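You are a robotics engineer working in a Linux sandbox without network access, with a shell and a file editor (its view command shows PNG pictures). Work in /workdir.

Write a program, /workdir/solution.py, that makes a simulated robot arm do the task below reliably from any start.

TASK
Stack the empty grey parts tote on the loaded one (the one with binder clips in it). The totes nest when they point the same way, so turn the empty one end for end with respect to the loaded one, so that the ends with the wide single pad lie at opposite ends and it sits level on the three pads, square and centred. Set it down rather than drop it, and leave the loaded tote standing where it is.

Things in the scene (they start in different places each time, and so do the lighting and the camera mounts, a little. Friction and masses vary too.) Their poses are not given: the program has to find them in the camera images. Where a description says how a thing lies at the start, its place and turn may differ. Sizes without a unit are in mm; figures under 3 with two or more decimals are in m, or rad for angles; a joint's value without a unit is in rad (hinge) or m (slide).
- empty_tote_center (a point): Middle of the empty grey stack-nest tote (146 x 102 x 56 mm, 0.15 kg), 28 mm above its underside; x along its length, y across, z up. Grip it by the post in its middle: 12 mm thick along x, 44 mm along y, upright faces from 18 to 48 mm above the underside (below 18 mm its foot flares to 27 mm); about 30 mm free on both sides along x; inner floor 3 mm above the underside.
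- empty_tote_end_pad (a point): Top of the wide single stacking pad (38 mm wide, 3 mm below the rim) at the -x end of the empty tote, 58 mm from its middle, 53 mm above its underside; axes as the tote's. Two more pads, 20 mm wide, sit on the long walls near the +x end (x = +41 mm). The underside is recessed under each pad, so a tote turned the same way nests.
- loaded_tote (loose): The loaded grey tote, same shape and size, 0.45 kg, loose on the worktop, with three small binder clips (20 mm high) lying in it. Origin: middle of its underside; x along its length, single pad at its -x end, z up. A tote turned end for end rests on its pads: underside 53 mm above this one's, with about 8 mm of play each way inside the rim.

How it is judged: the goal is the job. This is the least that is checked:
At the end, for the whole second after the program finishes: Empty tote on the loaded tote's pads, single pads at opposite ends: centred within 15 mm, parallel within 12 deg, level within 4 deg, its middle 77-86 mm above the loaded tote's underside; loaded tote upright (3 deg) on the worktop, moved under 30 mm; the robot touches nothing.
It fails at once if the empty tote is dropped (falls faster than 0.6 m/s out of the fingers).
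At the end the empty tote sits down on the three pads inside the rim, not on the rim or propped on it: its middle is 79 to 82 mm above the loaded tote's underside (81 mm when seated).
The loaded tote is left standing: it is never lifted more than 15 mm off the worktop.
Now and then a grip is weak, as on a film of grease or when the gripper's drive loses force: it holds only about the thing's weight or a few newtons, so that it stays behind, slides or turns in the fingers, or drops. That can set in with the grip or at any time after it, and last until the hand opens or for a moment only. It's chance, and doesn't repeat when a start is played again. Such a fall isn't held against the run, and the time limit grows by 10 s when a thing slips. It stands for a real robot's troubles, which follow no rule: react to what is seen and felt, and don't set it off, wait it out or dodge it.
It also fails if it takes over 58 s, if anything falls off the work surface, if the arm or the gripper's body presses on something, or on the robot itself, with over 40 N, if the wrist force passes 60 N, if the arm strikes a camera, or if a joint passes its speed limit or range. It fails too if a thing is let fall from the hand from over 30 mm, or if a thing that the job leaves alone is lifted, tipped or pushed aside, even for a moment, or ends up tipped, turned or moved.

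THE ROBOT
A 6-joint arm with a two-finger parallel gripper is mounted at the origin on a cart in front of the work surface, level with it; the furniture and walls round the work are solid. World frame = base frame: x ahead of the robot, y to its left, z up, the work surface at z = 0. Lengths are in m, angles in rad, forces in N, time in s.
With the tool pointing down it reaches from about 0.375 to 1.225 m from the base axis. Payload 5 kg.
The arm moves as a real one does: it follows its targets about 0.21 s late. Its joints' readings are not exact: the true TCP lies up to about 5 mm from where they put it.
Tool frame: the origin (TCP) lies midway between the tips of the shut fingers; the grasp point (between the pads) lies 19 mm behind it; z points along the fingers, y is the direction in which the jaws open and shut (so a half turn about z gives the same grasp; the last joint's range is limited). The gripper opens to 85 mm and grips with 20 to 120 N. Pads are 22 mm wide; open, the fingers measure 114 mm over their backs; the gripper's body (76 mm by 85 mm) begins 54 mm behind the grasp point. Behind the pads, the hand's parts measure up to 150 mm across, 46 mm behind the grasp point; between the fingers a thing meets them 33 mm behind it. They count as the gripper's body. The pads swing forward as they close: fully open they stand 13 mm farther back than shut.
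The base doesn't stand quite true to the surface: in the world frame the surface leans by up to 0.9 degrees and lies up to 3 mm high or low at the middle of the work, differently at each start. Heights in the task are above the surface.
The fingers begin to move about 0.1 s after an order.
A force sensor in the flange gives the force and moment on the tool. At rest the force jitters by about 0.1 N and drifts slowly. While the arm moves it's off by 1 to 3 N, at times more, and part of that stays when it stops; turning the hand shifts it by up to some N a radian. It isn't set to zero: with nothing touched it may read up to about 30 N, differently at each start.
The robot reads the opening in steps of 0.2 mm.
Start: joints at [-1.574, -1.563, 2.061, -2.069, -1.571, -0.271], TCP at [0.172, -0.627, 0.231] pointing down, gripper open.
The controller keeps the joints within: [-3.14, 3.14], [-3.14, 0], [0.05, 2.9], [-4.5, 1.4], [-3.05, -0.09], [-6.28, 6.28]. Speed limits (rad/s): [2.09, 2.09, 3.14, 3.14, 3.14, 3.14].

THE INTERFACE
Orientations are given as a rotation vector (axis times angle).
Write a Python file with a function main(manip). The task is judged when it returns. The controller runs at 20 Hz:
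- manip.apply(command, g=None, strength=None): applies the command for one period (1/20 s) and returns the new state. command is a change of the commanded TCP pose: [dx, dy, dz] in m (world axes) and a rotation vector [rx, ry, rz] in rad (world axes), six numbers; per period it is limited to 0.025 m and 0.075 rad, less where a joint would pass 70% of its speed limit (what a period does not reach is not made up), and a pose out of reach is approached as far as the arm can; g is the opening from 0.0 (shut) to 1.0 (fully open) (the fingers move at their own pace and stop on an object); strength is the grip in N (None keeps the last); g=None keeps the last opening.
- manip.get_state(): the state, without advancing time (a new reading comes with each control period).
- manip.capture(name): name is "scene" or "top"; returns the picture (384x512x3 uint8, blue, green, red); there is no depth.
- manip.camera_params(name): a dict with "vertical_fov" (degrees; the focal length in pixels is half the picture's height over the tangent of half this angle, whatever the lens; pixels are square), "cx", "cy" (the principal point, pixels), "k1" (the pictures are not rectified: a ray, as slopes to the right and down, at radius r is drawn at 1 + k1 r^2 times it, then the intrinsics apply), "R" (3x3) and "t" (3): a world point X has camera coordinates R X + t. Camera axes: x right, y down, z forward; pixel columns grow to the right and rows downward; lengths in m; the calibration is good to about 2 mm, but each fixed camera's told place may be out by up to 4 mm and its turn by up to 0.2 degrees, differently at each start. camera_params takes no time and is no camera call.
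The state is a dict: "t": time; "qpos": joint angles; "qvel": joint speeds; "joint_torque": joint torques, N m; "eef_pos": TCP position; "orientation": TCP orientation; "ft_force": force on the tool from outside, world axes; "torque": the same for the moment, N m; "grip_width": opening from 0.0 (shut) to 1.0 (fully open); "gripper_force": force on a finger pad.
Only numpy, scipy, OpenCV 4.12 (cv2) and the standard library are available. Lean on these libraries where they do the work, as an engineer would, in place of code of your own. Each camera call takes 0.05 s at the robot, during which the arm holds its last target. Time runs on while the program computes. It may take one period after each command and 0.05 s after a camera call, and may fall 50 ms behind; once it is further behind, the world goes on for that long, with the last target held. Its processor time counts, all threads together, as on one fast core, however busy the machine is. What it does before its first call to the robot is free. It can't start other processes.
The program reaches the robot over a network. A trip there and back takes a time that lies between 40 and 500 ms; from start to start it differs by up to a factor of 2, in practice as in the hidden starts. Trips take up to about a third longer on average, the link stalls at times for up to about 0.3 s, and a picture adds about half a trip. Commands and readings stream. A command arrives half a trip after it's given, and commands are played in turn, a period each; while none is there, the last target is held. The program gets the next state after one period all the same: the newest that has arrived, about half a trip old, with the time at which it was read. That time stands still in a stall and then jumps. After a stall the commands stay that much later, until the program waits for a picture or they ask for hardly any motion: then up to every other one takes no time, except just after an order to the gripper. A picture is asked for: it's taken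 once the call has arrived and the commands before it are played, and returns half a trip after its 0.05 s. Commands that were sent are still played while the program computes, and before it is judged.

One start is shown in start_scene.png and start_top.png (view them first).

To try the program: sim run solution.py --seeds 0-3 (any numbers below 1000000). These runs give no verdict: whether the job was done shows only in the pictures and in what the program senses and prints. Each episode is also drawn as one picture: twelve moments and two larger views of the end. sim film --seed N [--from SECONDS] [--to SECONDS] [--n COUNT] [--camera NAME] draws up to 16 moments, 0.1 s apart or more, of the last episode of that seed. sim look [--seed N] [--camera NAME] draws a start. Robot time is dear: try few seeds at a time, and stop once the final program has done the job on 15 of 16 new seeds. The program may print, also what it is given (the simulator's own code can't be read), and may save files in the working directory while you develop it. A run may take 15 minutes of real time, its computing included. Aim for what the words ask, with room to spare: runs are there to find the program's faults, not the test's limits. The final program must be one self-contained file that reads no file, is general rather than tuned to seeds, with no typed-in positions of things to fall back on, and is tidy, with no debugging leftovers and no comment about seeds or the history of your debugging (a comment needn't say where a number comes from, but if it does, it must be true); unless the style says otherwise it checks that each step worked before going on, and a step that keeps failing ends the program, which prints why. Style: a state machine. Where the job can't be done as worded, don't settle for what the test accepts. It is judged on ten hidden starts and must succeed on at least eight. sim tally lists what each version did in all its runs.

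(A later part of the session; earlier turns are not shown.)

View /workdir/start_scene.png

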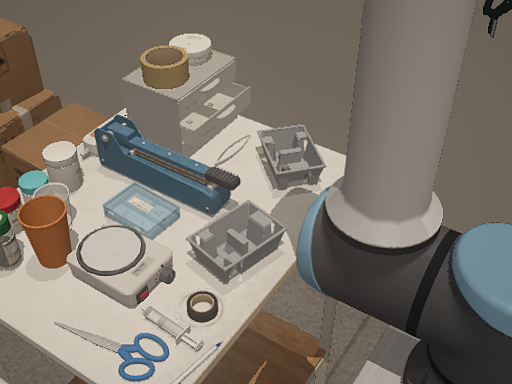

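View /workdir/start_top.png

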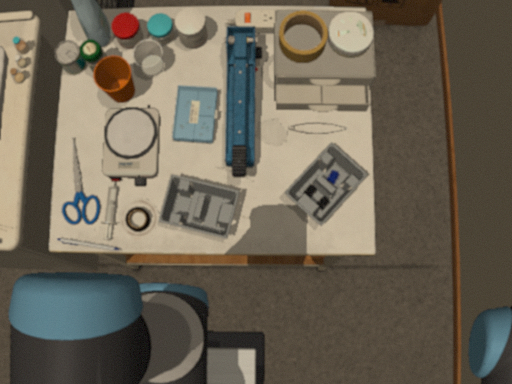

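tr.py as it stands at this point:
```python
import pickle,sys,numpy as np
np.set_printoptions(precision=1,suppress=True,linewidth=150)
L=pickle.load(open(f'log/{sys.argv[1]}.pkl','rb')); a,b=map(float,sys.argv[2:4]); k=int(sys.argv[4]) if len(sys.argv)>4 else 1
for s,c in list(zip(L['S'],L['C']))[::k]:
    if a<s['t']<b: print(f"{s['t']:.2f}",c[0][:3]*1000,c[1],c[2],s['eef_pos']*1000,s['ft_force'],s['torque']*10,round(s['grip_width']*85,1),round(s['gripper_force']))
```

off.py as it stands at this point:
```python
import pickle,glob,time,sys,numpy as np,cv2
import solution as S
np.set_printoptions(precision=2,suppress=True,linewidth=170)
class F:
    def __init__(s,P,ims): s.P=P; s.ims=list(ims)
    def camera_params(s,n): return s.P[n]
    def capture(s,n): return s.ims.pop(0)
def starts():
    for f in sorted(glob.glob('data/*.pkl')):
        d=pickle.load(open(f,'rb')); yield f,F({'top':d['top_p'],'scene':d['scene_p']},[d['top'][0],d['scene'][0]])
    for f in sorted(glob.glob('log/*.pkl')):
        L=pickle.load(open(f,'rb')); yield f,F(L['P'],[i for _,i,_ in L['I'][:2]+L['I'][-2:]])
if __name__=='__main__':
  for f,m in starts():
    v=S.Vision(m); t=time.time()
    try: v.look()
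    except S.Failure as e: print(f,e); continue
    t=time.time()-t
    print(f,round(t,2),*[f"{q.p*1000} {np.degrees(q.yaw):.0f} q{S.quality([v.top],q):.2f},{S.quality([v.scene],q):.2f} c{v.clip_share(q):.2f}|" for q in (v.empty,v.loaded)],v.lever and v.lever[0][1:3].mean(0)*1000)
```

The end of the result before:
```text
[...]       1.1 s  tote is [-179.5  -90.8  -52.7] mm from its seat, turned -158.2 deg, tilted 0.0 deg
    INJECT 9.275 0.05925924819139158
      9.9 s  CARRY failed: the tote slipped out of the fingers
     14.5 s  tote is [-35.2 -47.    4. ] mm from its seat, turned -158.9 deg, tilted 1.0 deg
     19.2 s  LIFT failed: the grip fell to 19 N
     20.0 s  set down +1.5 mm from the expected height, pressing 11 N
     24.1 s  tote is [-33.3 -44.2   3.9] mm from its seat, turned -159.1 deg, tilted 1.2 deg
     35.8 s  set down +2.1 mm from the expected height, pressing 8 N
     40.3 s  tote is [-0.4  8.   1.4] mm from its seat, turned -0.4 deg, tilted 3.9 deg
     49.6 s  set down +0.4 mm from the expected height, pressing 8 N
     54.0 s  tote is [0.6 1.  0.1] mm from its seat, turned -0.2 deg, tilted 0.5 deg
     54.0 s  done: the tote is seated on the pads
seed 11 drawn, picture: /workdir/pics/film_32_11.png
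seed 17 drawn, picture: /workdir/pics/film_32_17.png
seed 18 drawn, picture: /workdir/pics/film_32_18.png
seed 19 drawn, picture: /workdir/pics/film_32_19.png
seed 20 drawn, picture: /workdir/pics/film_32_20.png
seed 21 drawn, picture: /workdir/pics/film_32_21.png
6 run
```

```bash
cd /workdir; OMP_NUM_THREADS=1 python3 rp.py 3766283 3746862; python3 tr.py 5623453 18.3 22.6 3 | cut -c1-140; echo;  python3 tr.py 3746862 18.5 20.4 2; echo; python3 tr.py 6386129 42 46 4; echo;  python3 tr.py 5704685 29 30.6 1
```

View /workdir/a.png

```text
3766283 0 0.59 [437.4  -63.56  -0.98] 56 t0.0 q0.74,0.68| [ 487.73 -291.37    0.33] 64 t0.0 q0.65,0.77|
3766283 1 1.99 [ 494.47 -299.08   21.7 ] 62 t17.5 q0.53,0.30| [ 487.73 -291.37    0.33] 64 t0.0 q0.00,0.63|
3766283 2 2.01 [ 489.2  -307.18   18.84] 64 t14.9 q0.54,0.28| [ 482.14 -295.      0.33] 61 t0.0 q0.00,0.64|
3766283 3 1.91 [ 488.34 -308.4    22.74] -119 t18.3 q0.51,0.30| [ 482.14 -295.      0.33] 61 t0.0 q0.00,0.42|
3746862 0 0.58 [470.86 -88.99   0.78] 94 t0.0 q0.71,0.77| [ 502.93 -287.59    0.44] 72 t0.0 q0.67,0.81|
3746862 1 1.93 [ 467.93 -240.12   57.41] 93 t1.0 q0.72,0.88| [ 502.93 -287.59    0.44] 72 t0.0 q0.80,0.83|
3746862 2 0.26 [ 469.88 -242.54   57.4 ] 93 t1.1 q0.73,0.89| [ 502.93 -287.59    0.44] 72 t0.0 q0.82,0.81|
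3746862 3 0.27 [ 513.48 -291.67   55.04] -108 t4.0 q0.77,0.87| [ 502.93 -287.59    0.44] 72 t0.0 q0.72,0.74|
18.32 [0. 0. 0.] None None [ 465.6 -263.2   81.3] [-2.2 -9.3  9.2] [-1.9 -1.2 -0.9] 39.0 0
18.47 [0. 0. 0.] None None [ 465.6 -263.1   81. ] [-2.3 -9.3  9. ] [-1.9 -1.2 -1. ] 39.0 0
18.62 [0. 0. 0.] None None [ 465.6 -263.1   80.9] [-2.5 -9.5  8.8] [-1.9 -1.3 -1. ] 18.2 0
18.77 [0. 0. 0.] None None [ 465.6 -263.1   80.9] [-2.6 -9.3  9.7] [-1.3 -1.1 -0.9] 11.1 34
18.93 [0. 0. 0.] None None [ 465.6 -263.1   80.9] [-2.3 -9.4  8.9] [-2.1 -1.4 -0.9] 11.5 22
19.07 [ 0.   0.  -0.2] None None [ 465.6 -263.1   80.9] [-2.3 -9.5  8.8] [-2.1 -1.6 -1. ] 11.9 4
19.23 [ 0.   0.  -0.2] None None [ 465.6 -263.1   81.2] [-2.1 -9.4  8.5] [-2.3 -1.9 -0.9] 11.9 4
19.38 [ 0.   0.  -0.3] None None [ 465.6 -263.1   81.5] [-2.4 -8.9  9.1] [-2.1 -1.9 -0.9] 11.9 4
19.52 [ 0.   0.  -0.3] None None [ 465.6 -263.1   81.2] [-2.8 -9.   9.4] [-1.7 -1.4 -0.9] 11.9 4
19.68 [ 0.   0.  -0.2] None None [ 465.6 -263.1   80.6] [-2.9 -9.1  9.5] [-1.6 -1.  -0.9] 11.9 4
19.82 [ 0.   0.  -0.6] None None [ 465.6 -263.1   79.8] [-3.1 -9.4  9.7] [-1.4 -0.7 -0.9] 11.9 4
19.98 [ 0.   0.  -0.6] None None [ 465.6 -263.1   78.9] [-3.1 -9.2 10. ] [-1.3 -0.5 -0.8] 11.9 4
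20.12 [ 0.   0.  -0.5] None None [ 465.6 -263.1   77.5] [-3.1 -8.9  9. ] [-1.4 -0.3 -0.7] 11.9 4
20.27 [ 0.   0.  -0.5] None None [ 465.6 -263.1   75.9] [-2.9 -9.1  9.5] [-1.4 -0.4 -0.8] 11.9 4
20.43 [ 0.   0.  -0.5] None None [ 465.6 -263.1   74.5] [-3.  -8.5  9.5] [-1.4 -0.3 -0.7] 11.9 4
20.57 [ 0.   0.  -0.6] None None [ 465.6 -263.1   73. ] [-3.  -9.2  8.7] [-1.5 -0.4 -0.8] 11.9 4
20.73 [ 0.   0.  -0.5] None None [ 465.7 -263.3   71.7] [-3.3 -9.4 11.9] [-0.8  0.8 -0.6] 12.3 4
20.88 [ 0.   0.  -0.5] None None [ 465.7 -263.3   70.3] [-3.7 -9.1 12.8] [-0.7  1.  -0.4] 13.4 4
21.02 [ 0.   0.  -0.5] None None [ 465.7 -263.3   68.8] [-3.6 -9.2 12.6] [-0.8  0.9 -0.5] 14.6 4
21.18 [ 0.   0.  -0.5] None None [ 465.7 -263.3   67.4] [-2.5 -9.6 12.5] [-0.8  0.7 -0.7] 15.8 4
21.32 [ 0.   0.  -0.5] None None [ 465.7 -263.3   66. ] [-2.9 -9.  12.1] [-0.7  1.1 -0.5] 16.9 4
21.48 [ 0.   0.  -0.5] None None [ 465.7 -263.3   64.6] [ -3.2 -10.   12.3] [-0.8  0.8 -0.6] 18.1 4
21.62 [ 0.   0.  -0.5] None None [ 465.7 -263.3   63.2] [ -3.2 -10.   12.6] [-0.8  0.6 -0.6] 19.2 4
21.77 [ 0.   0.  -0.5] None None [ 465.7 -263.3   61.8] [-3.3 -9.9 11.9] [-0.8  0.8 -0.7] 20.4 4
21.93 [ 0.   0.  -0.6] None None [ 465.7 -263.3   60.3] [ -2.5 -10.2  12. ] [-0.7  1.1 -0.7] 21.5 4
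22.07 [ 0.   0.  -0.5] None None [ 465.7 -263.3   58.9] [ -3.  -10.2  11.9] [-0.7  1.1 -0.7] 22.5 4
22.23 [ 0.   0.  -0.5] None None [ 465.7 -263.3   57.5] [-2.8 -9.6 11.6] [-0.8  1.1 -0.6] 23.6 4
22.38 [ 0.   0.  -0.5] None None [ 465.8 -263.4   56.2] [-4.4 -9.9 21.1] [ 2.7  4.8 -0. ] 24.8 7
22.52 [0. 0. 0.] None None [ 466.4 -264.2   55.6] [-8.9 -8.7 39.8] [12.4 14.2  1.4] 25.2 16

18.54 [0. 0. 0.] None None [ 468.8 -239.8   83.5] [-7.6  5.1 -0.3] [-1.1 -1.6 -0. ] 28.2 0
18.64 [0. 0. 0.] None None [ 468.8 -239.8   83.4] [-7.5  6.3  1.2] [ 2.8 -1.7 -0.2] 13.3 1
18.74 [0. 0. 0.] None None [ 468.8 -239.9   83.4] [-7.4  5.3  0.3] [-0.9 -1.2 -0.1] 11.1 34
18.84 [0. 0. 0.] None None [ 468.8 -239.9   83.4] [-7.4  5.   0.3] [-1.2 -1.7 -0.1] 11.1 34
18.94 [0.  0.  1.5] None None [ 468.8 -239.9   83.4] [-7.3  4.9 -0.2] [-1.3 -1.9 -0.1] 11.5 25
19.04 [0.  0.  5.8] None None [ 468.8 -239.9   83.4] [-7.2  4.7  0.2] [-1.4 -1.8 -0.1] 11.5 20
19.13 [0.  0.  4.2] None None [ 468.8 -239.9   83.4] [-7.4  4.6 -0.1] [-1.7 -2.1 -0.1] 11.5 20
19.24 [ 0.   0.  -1.5] None None [ 468.6 -239.7   84.9] [-7.4  5.3 -2.5] [-1.2 -1.5 -0.2] 11.5 19
19.34 [ 0.   0.  -5.7] None None [ 468.6 -239.7   90.5] [-7.8  5.4 -2. ] [-1.3 -1.8 -0.2] 11.1 36
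19.44 [ 0.   0.  -4.1] None None [ 468.8 -239.8   98. ] [-6.7  5.3 -1.4] [-1.4 -1.6 -0.5] 11.1 36
19.54 [0. 0. 0.] None None [ 469.  -240.   101.3] [-7.3  5.5 -0.8] [-1.4 -1.7 -0.4] 11.1 36
19.64 [0. 0. 0.] None None [ 469.  -240.    97.7] [-7.6  5.  -1.1] [-1.2 -1.6 -0.3] 11.1 36
19.74 [0. 0. 0.] None None [ 468.8 -239.8   91.2] [-6.   5.7 -2.4] [-1.3 -1.4 -0.5] 11.1 36
19.83 [0. 0. 0.] None None [ 468.7 -239.7   87.2] [-7.   5.6 -2.4] [-1.3 -1.4 -0.4] 11.1 36
19.94 [ 0.  0. -0.] None None [ 468.8 -239.9   85.1] [-8.1  6.7  7.2] [ 1.   3.  -0.7] 11.1 37
20.03 [0.  0.  1.5] None None [ 469.2 -240.3   84.9] [-9.4  7.9 15.8] [ 3.9  7.4 -0.7] 11.1 38
20.14 [0. 0. 0.] None None [ 469.4 -240.5   84.8] [-10.1   8.6  19.3] [ 5.5  9.4 -0.7] 11.1 39
20.24 [0. 0. 0.] None None [ 469.5 -240.6   84.8] [-10.4   8.6  20.4] [ 5.7 10.1 -0.6] 11.1 39
20.34 [0. 0. 0.] None None [ 469.3 -240.5   85. ] [-8.7  3.8  7.2] [-7.7  2.5 -0.1] 11.1 37

42.19 [ 0.   0.  -0.5] None None [ 473.5 -301.3   97.4] [17.5 -8.3  0.2] [-0.6 -1.8 -3.9] 11.3 29
42.39 [0. 0. 0.] None None [ 473.5 -301.3   95.5] [18.1 -7.5  0.2] [-0.5 -1.9 -4. ] 11.3 29
42.59 [ 0.   0.  -0.6] None None [ 473.5 -301.3   93.9] [18.3 -7.4  0.2] [-0.5 -1.9 -4. ] 11.3 29
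42.79 [ 0.   0.  -0.4] None None [ 473.5 -301.3   92.5] [18.5 -6.8  0.6] [-0.4 -1.9 -4. ] 11.3 29
42.99 [ 0.   0.  -0.5] None None [ 473.5 -301.3   90.5] [18.3 -7.5  0.5] [-0.5 -1.9 -4. ] 11.3 29
43.19 [ 0.   0.  -0.4] None None [ 473.5 -301.3   88.7] [18.  -7.7  0.7] [-0.4 -1.9 -4. ] 11.3 29
43.39 [ 0.   0.  -0.5] None None [ 473.5 -301.3   86.8] [17.4 -8.   0.6] [-0.5 -1.8 -3.9] 11.3 29
43.59 [0. 0. 0.] None None [ 473.5 -301.3   84.9] [17.7 -8.   0.5] [-0.4 -1.9 -4. ] 11.3 29
43.79 [ 0.   0.  -0.3] None None [ 473.5 -301.3   83. ] [18.1 -7.6  0. ] [-0.5 -1.9 -4. ] 11.3 29
43.99 [ 0.   0.  -0.3] None None [ 473.5 -301.3   81.9] [17.7 -7.4  0.4] [-0.4 -1.9 -3.9] 11.3 29
44.19 [ 0.   0.  -0.2] None None [ 473.5 -301.3   81.2] [18.1 -7.7 -0. ] [-0.5 -1.9 -4.1] 11.3 29
44.38 [ 0.   0.  -0.2] None None [ 473.6 -301.5   80.4] [17.7 -7.3  5.6] [ 1.8 -0.1 -4. ] 11.3 30
44.59 [ 0.   0.  -0.6] None None [ 473.7 -301.5   79.5] [17.6 -6.4  5.3] [ 2.6 -1.  -3.9] 11.3 31
44.78 [ 0.   0.  -0.6] None None [ 473.7 -301.5   78.7] [17.6 -6.7  6. ] [ 2.8 -1.  -4. ] 11.3 32
44.99 [ 0.   0.  -0.4] None None [ 473.7 -301.5   77.2] [16.8 -6.6  6.1] [ 3.1 -1.  -3.8] 11.3 34
45.19 [ 0.   0.  -0.5] None None [ 473.7 -301.5   75.4] [17.4 -6.4  7.1] [ 3.2 -1.  -4. ] 11.3 36
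45.39 [ 0.   0.  -0.4] None None [ 473.7 -301.5   73.7] [17.5 -6.6  7.1] [ 3.5 -0.9 -3.9] 11.3 38
45.59 [0. 0. 0.] None None [ 474.  -301.8   72.3] [16.7 -4.3 16.1] [ 8.1  1.8 -4. ] 11.3 41
45.79 [0. 0. 0.] None None [ 474.  -301.9   72.2] [19.  -7.6  8.8] [-1. -3. -4.] 11.3 40
45.98 [0. 0. 0.] None None [ 473.7 -301.6   73.1] [19.  -8.2  1.4] [-2.  -2.7 -4.2] 11.3 38

29.04 [ 0.  0. -0.] None None [ 503.4 -292.    81.7] [ 8.7 -2.4 -4.7] [2.1 3.6 3. ] 11.3 32
29.09 [ 0.   0.  -0.3] None None [ 503.4 -292.    81.2] [ 8.8 -2.2 -4.5] [2.  3.7 3.1] 11.3 32
29.14 [ 0.   0.  -0.3] None None [ 503.4 -292.    80.8] [ 8.8 -2.4 -4.9] [2.2 3.7 3.1] 11.3 32
29.19 [ 0.   0.  -0.3] None None [ 503.4 -292.    80.5] [ 9.  -2.2 -4.7] [2.2 3.7 3.1] 11.3 32
29.24 [ 0.   0.  -0.3] None None [ 503.4 -292.    80.4] [ 9.1 -2.1 -4.5] [2.1 3.7 3.2] 11.3 32
29.29 [ 0.   0.  -0.3] None None [ 503.4 -292.    80.2] [ 8.9 -1.9 -4.6] [2.1 3.7 3. ] 11.3 32
29.33 [ 0.   0.  -0.3] None None [ 503.4 -292.    80.1] [ 8.8 -2.3 -4.4] [2.1 3.7 3.1] 11.3 32
29.39 [ 0.   0.  -0.3] None None [ 503.4 -292.    79.9] [ 8.6 -2.5 -4.8] [2.2 3.6 3.1] 11.3 32
29.44 [ 0.   0.  -0.2] None None [ 503.4 -292.    79.7] [ 8.7 -2.4 -4. ] [2.2 3.6 3. ] 11.3 32
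29.49 [ 0.   0.  -0.2] None None [ 503.4 -292.    79.4] [ 8.8 -2.2 -4.2] [2.  3.8 3.2] 11.3 32
29.54 [ 0.   0.  -0.2] None None [ 503.4 -292.    79.2] [ 9.  -2.4 -4.1] [2.  3.7 3.1] 11.3 32
29.59 [ 0.   0.  -0.3] None None [ 503.4 -292.    78.9] [ 9.1 -2.6 -4.4] [2.3 3.8 3.2] 11.3 32
29.64 [ 0.   0.  -0.3] None None [ 503.4 -292.    78.6] [ 9.2 -2.7 -3.2] [3.2 3.8 3.3] 11.3 32
29.69 [ 0.   0.  -0.3] None None [ 503.4 -292.    78.4] [ 9.2 -2.5 -1.9] [3.5 4.1 3.3] 11.3 33
29.74 [ 0.   0.  -0.2] None None [ 503.5 -292.1   78.2] [ 8.6 -2.7  0.1] [5.  4.4 3.3] 11.3 33
29.79 [ 0.   0.  -0.2] None None [ 503.6 -292.2   78.1] [ 8.4 -2.5  2.1] [6.3 5.1 3.5] 11.3 33
29.84 [ 0.   0.  -0.6] None None [ 503.6 -292.2   77.9] [ 7.9 -2.5  3.9] [7.8 5.7 3.4] 11.3 34
29.88 [0.  0.  2.3] None None [ 503.7 -292.3   77.8] [ 7.7 -2.   7. ] [9.9 6.7 3.5] 11.3 34
29.94 [0. 0. 0.] None None [ 503.8 -292.4   77.7] [ 6.  -0.9 11.8] [13.2 11.1  3.3] 11.3 35
29.99 [0. 0. 0.] None None [ 504.  -292.6   77.6] [ 5.4 -1.2 15. ] [14.6 11.9  3.1] 11.3 36
30.04 [0. 0. 0.] None None [ 504.1 -292.7   77.5] [ 4.8  0.1 19.2] [16.2 14.1  3.1] 11.3 37
30.09 [0. 0. 0.] None None [ 504.2 -292.8   77.5] [ 5.5 -0.1 16.9] [15.5 12.   3. ] 11.3 36
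30.14 [0. 0. 0.] None None [ 504.1 -292.7   77.7] [ 7.  -1.8  9.8] [10.5  6.6  2.8] 11.3 35
30.19 [0. 0. 0.] None None [ 504.  -292.6   77.8] [ 8.  -2.9  5.2] [6.6 3.  2.7] 11.3 34
30.24 [0. 0. 0.] None None [ 503.9 -292.5   77.9] [ 8.2 -3.2  3.8] [5.1 2.3 2.8] 11.3 34
30.29 [0. 0. 0.] None None [ 503.9 -292.5   78. ] [ 8.8 -3.1  2.5] [3.9 1.6 2.7] 11.3 34
30.34 [0. 0. 0.] None None [ 503.8 -292.4   78.1] [ 9.1 -3.3  1.6] [3.4 1.3 2.6] 11.3 33
30.39 [0. 0. 0.] None None [ 503.8 -292.4   78.1] [ 8.8 -3.1  1. ] [2.9 1.1 2.6] 11.3 33
30.44 [0. 0. 0.] None None [ 503.8 -292.4   78.2] [ 9.  -3.4  0.9] [2.6 1.  2.5] 11.3 33
30.49 [0. 0. 0.] 0.4588235294117647 None [ 503.8 -292.4   78.2] [ 9.1 -3.6  0.4] [2.3 0.9 2.6] 11.3 33
30.54 [0. 0. 0.] None None [ 503.8 -292.4   78.2] [ 9.2 -3.6  0.6] [2.2 0.8 2.6] 11.3 33
30.59 [0. 0. 0.] None None [ 503.7 -292.3   78.2] [ 9.3 -3.2  0.6] [2.4 1.  2.5] 11.3 33
```

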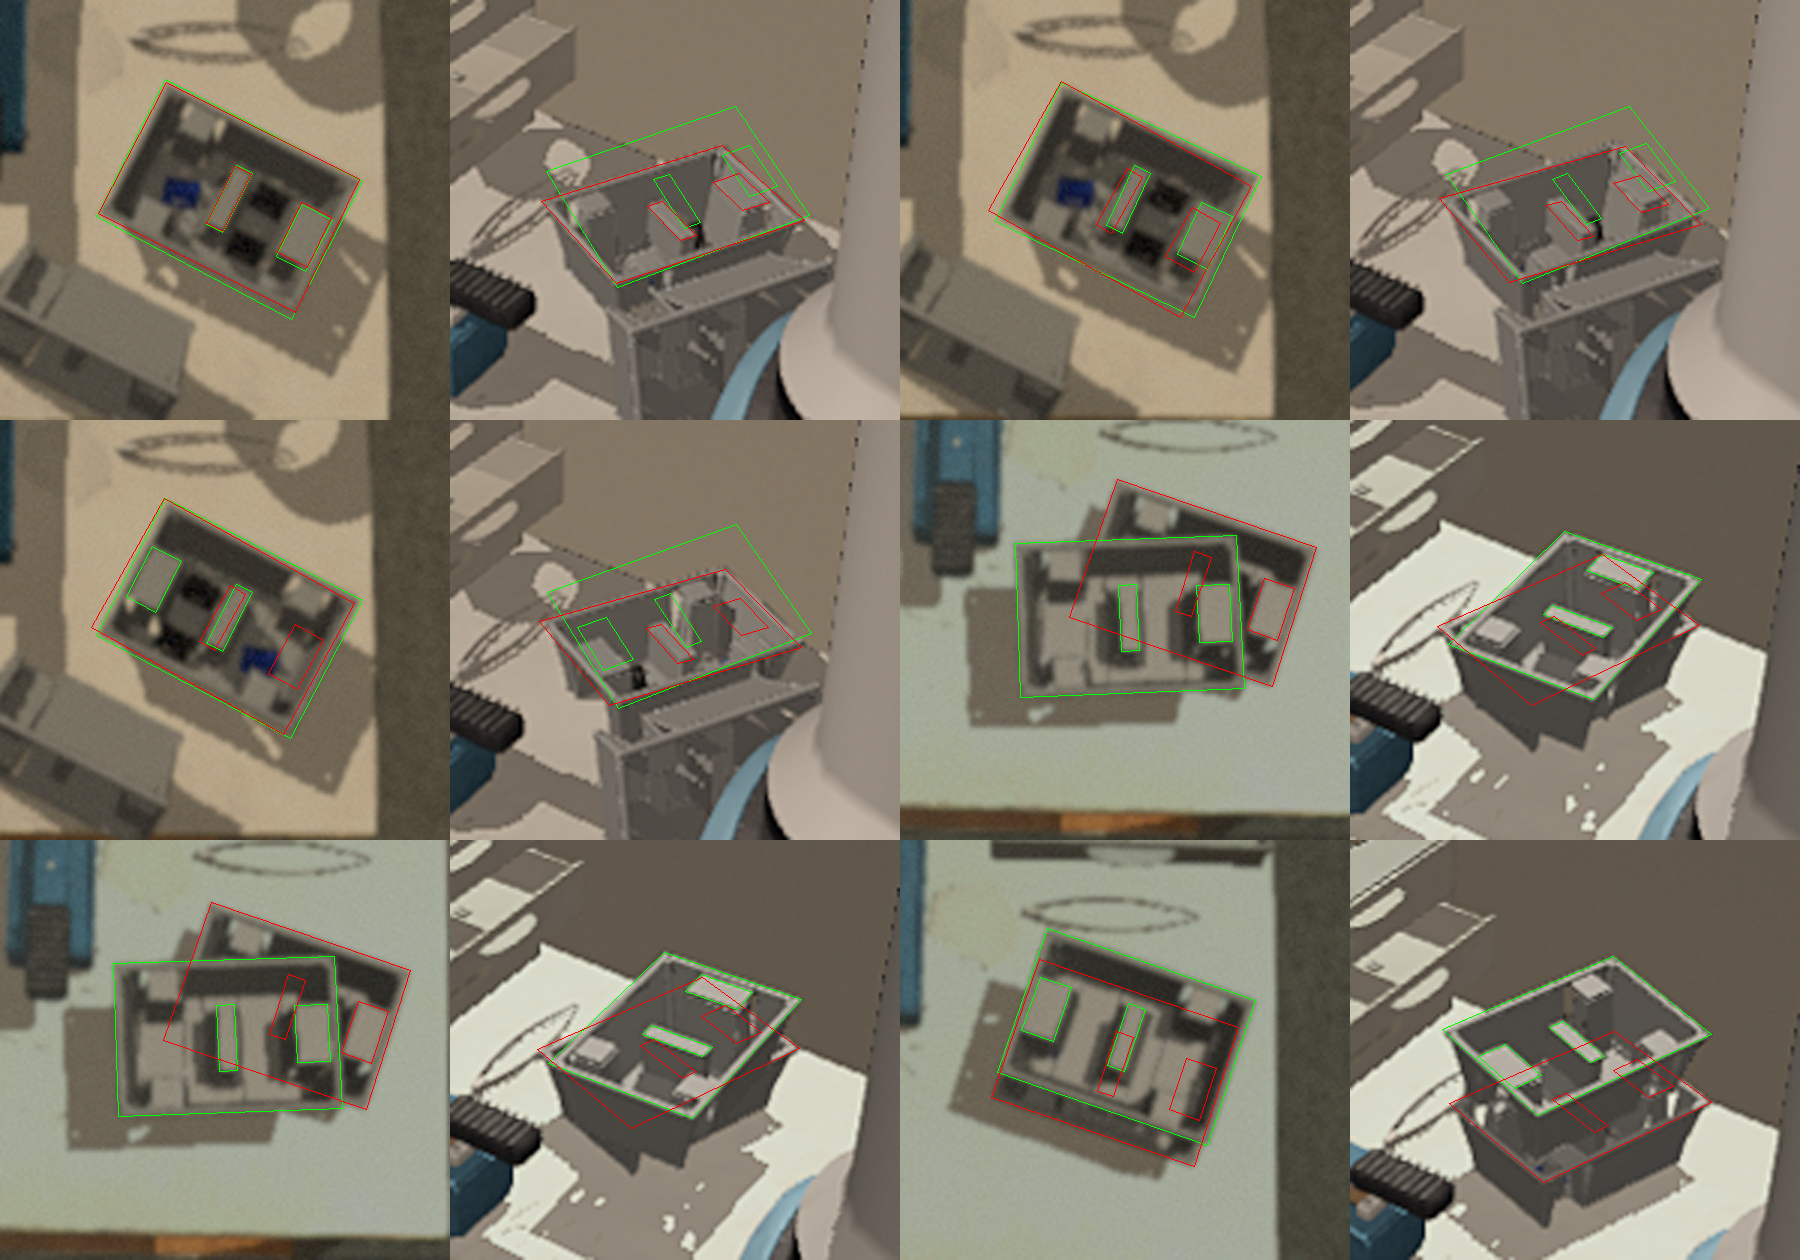

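```bash
cd /workdir; cat > t6.py <<'E'
from off import *
E=[]
for f in sorted(glob.glob('log/*.pkl')):
    L=pickle.load(open(f,'rb')); I=L['I']; v=S.Vision(F(L['P'],[i for _,i,_ in I]))
    if f in('log/0.pkl','log/1.pkl'): continue
    for j in range(len(I)//2):
        h=[]
        if j:
            t=I[2*j][2]['t']; tp=I[2*j-2][2]['t']; h=[s for s in L['S'] if tp<s['t']<t and 8<s['grip_width']*85<14 and s['gripper_force']>3]
            e0=v.empty
            if h:
                Ra,Rb=S.rotation(h[0]['orientation']),S.rotation(h[-1]['orientation']); R=Rb@Ra.T@v.empty.R; v.empty=S.Pose(R,h[-1]['eef_pos']-R@S.FINGERTIPS)
        try: v.look()
        except S.Failure: break
        if h and np.linalg.norm(v.empty.p[:2]-v.loaded.p[:2])<.015 and v.empty.p[2]>.045 and e0.p[2]<.01:
            T0,T1=h[0]['eef_pos'][:2],h[-1]['eef_pos'][:2]; P0,P1=e0.point(S.FINGERTIPS)[:2],v.empty.point(S.FINGERTIPS)[:2]; y0,y1=e0.R[:2,1],v.empty.R[:2,1]
            A=np.outer(y1,y0)-np.eye(2); b=P1-T1-y1*((P0-T0)@y0)
            e=np.linalg.solve(A,b); print(f,'err',(P1-T1)*1000,'e',e*1000,'det %.2f'%np.linalg.det(A),'minF',round(min(s['gripper_force'] for s in h[3:-3])),'clip %.3f %.3f'%(v.clip_share(v.empty),v.clip_share(e0))); E.append(e*1000)
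print(np.median(E,0),np.std(E,0))
E
OMP_NUM_THREADS=1 python3 t6.py; OMP_NUM_THREADS=1 python3 off.py | cut -c1-170
```

```text
log/10.pkl err [ 1.53 -3.65] e [-2.19  3.97] det 1.43 minF 40 clip 0.005 0.001
log/2.pkl err [0.42 0.02] e [-0.61 -0.6 ] det 0.80 minF 41 clip 0.000 0.000
log/3.pkl err [ 0.39 -4.  ] e [-0.38  4.21] det 1.12 minF 41 clip 0.000 0.000
log/3834299.pkl err [ 1.73 -4.48] e [6.16 5.21] det 0.20 minF 11 clip 0.010 0.000
log/5.pkl err [ 2.98 -4.9 ] e [-2.87  4.02] det 0.52 minF 41 clip 0.003 0.000
log/5704685.pkl err [-0.61 -3.65] e [-2.14  2.34] det 0.38 minF 32 clip 0.000 0.000
log/6.pkl err [3.45 0.77] e [-5.4   4.86] det 0.59 minF 41 clip 0.000 0.000
log/6386129.pkl err [ 4.54 -7.65] e [-0.53  8.68] det 1.76 minF 33 clip 0.000 0.000
log/7.pkl err [-0.12 -6.32] e [-0.07  5.36] det 0.97 minF 41 clip 0.002 0.000
log/8.pkl err [ 7.59 -2.8 ] e [-3.36  3.18] det 1.92 minF 40 clip 0.013 0.000
log/9.pkl err [ 0.7  -1.99] e [-0.77  2.26] det 0.97 minF 8 clip 0.004 0.000
[-0.77  4.02] [2.76 2.21]
data/0_52927.pkl 0.64 [462.28 -22.03   0.14] 127 q0.62,0.66 c0.01| [ 458.87 -244.32   -2.08] 7 q0.59,0.64 c0.22| [ 494.21 -123.21]
data/1_15023.pkl 0.59 [ 444.06 -132.01   -0.32] -68 q0.85,0.75 c0.00| [ 458.25 -321.84   -0.51] 17 q0.70,0.74 c0.20| [ 493.47 -123.63]
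data/2_17370.pkl 0.58 [ 435.36 -129.39    0.69] -86 q0.81,0.82 c0.00| [ 435.52 -299.12   -1.01] -3 q0.71,0.70 c0.19| [ 492.05 -128.97]
data/3_20770.pkl 0.66 [ 443.66 -127.43    0.88] 83 q0.81,0.82 c0.00| [ 484.04 -314.72   -0.78] -18 q0.73,0.81 c0.20| [ 492.91 -116.93]
data/4_60911.pkl 0.6 [ 429.36 -120.36    0.1 ] -99 q0.83,0.81 c0.00| [ 445.06 -303.01    1.12] 169 q0.77,0.80 c0.19| [ 494.44 -125.49]
data/5_49474.pkl 0.6 [435.1  -86.26   0.8 ] 73 q0.85,0.82 c0.00| [ 458.99 -295.96   -0.61] 95 q0.71,0.83 c0.20| [ 496.21 -124.73]
data/6_34921.pkl 0.51 [ 443.04 -100.42    0.7 ] 103 q0.80,0.80 c0.00| [ 468.48 -255.11   -1.32] -165 q0.73,0.68 c0.20| [ 493.96 -127.  ]
data/7_2097.pkl 0.57 [424.07 -52.28   1.  ] -95 q0.83,0.81 c0.00| [ 471.71 -316.7    -0.45] 19 q0.70,0.78 c0.10| [ 502.36 -125.97]
log/0.pkl 0.58 [ 435.37 -129.41    0.68] -86 q0.81,0.82 c0.00| [ 435.52 -299.13   -0.99] -3 q0.71,0.70 c0.18| [ 492.06 -128.98]
log/1.pkl 0.58 [424.05 -52.28   1.01] -95 q0.83,0.81 c0.00| [ 471.74 -316.74   -0.47] 19 q0.70,0.78 c0.10| [ 503.75 -125.38]
log/10.pkl 0.6 [462.99 -29.54  -0.18] 126 q0.81,0.71 c0.00| [ 439.66 -222.27    0.9 ] 64 q0.69,0.72 c0.19| [ 494.16 -125.54]
log/11.pkl 0.5 [438.   -89.34   0.55] 107 q0.83,0.79 c0.00| [ 492.06 -281.28   -0.48] 56 q0.71,0.80 c0.09| [ 495.89 -123.89]
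log/12.pkl 0.56 [453.04 -69.43   0.99] 80 q0.84,0.81 c0.00| [ 460.93 -283.41   -0.67] 3 q0.70,0.77 c0.15| [ 494.22 -120.44]
log/2.pkl 0.54 [ 443.64 -127.43    0.87] 84 q0.82,0.83 c0.00| [ 484.   -314.75   -0.77] -18 q0.73,0.81 c0.20| [ 492.85 -117.21]
log/3.pkl 0.52 [ 435.37 -129.41    0.68] -86 q0.81,0.82 c0.00| [ 435.52 -299.13   -0.99] -3 q0.71,0.70 c0.18| [ 492.06 -128.98]
log/3247241.pkl 0.6 [435.97 -49.06  -0.03] 168 q0.81,0.80 c0.00| [ 456.13 -252.39    0.27] -107 q0.71,0.83 c0.21| [ 492.96 -120.23]
log/3672232.pkl 0.64 [443.45 -56.02   1.51] 62 q0.83,0.78 c0.00| [ 497.16 -302.44   -2.06] -14 q0.73,0.77 c0.11| [ 497.16 -121.13]
log/3746862.pkl 0.55 [470.86 -88.99   0.78] 94 q0.71,0.77 c0.00| [ 502.93 -287.59    0.44] 72 q0.67,0.81 c0.19| [ 501.57 -121.82]
log/3766283.pkl 0.58 [437.4  -63.56  -0.98] 56 q0.74,0.68 c0.00| [ 487.73 -291.37    0.33] 64 q0.65,0.77 c0.26| [ 487.89 -125.6 ]
log/3834299.pkl 0.56 [432.38 -46.77  -0.26] 134 q0.83,0.80 c0.00| [ 472.99 -294.17   -0.81] -85 q0.68,0.83 c0.21| [ 495.7  -122.58]
log/4.pkl 0.59 [ 444.04 -131.99   -0.32] -68 q0.85,0.75 c0.00| [ 458.24 -321.78   -0.5 ] 17 q0.70,0.74 c0.20| [ 493.47 -123.63]
log/5.pkl 0.56 [462.28 -22.04   0.13] 127 q0.62,0.66 c0.00| [ 458.89 -244.32   -2.08] 7 q0.59,0.64 c0.22| [ 494.18 -123.71]
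log/5623453.pkl 0.55 [437.66 -50.46   0.69] 155 q0.86,0.80 c0.00| [ 471.61 -304.26   -0.24] -86 q0.71,0.81 c0.20| [ 493.63 -120.31]
log/5704685.pkl 0.54 [467.4  -77.75   1.03] -116 q0.80,0.80 c0.00| [ 503.49 -292.08   -0.64] 116 q0.70,0.76 c0.09| [ 498.76 -120.85]
log/6.pkl 0.59 [424.05 -52.28   1.01] -95 q0.83,0.81 c0.00| [ 471.74 -316.74   -0.47] 19 q0.70,0.78 c0.10| [ 503.75 -125.38]
log/6020370.pkl 0.54 [436.2  -59.11   0.31] 168 q0.85,0.82 c0.00| [ 508.77 -261.58    0.25] -85 q0.66,0.82 c0.20| [ 492.01 -126.03]
log/6386129.pkl 0.56 [449.41 -82.41  -0.75] -116 q0.57,0.66 c0.00| [ 475.74 -310.06    1.08] -76 q0.60,0.74 c0.13| [ 492.64 -127.6 ]
log/7.pkl 0.53 [ 429.36 -120.36    0.1 ] -99 q0.83,0.81 c0.00| [ 445.06 -302.99    1.12] 169 q0.77,0.80 c0.19| [ 494.45 -125.6 ]
log/778594.pkl 0.58 [437.4  -63.56  -0.98] 56 q0.74,0.68 c0.00| [ 487.73 -291.37    0.33] 64 q0.65,0.77 c0.26| [ 487.89 -125.6 ]
log/8.pkl 0.53 [435.14 -86.25   0.83] 73 q0.85,0.82 c0.00| [ 459.   -295.97   -0.64] 95 q0.71,0.83 c0.20| [ 496.3  -123.71]
log/9.pkl 0.52 [ 443.03 -100.42    0.7 ] 103 q0.80,0.80 c0.00| [ 468.49 -255.1    -1.32] -165 q0.74,0.68 c0.20| [ 493.95 -127.  ]
```

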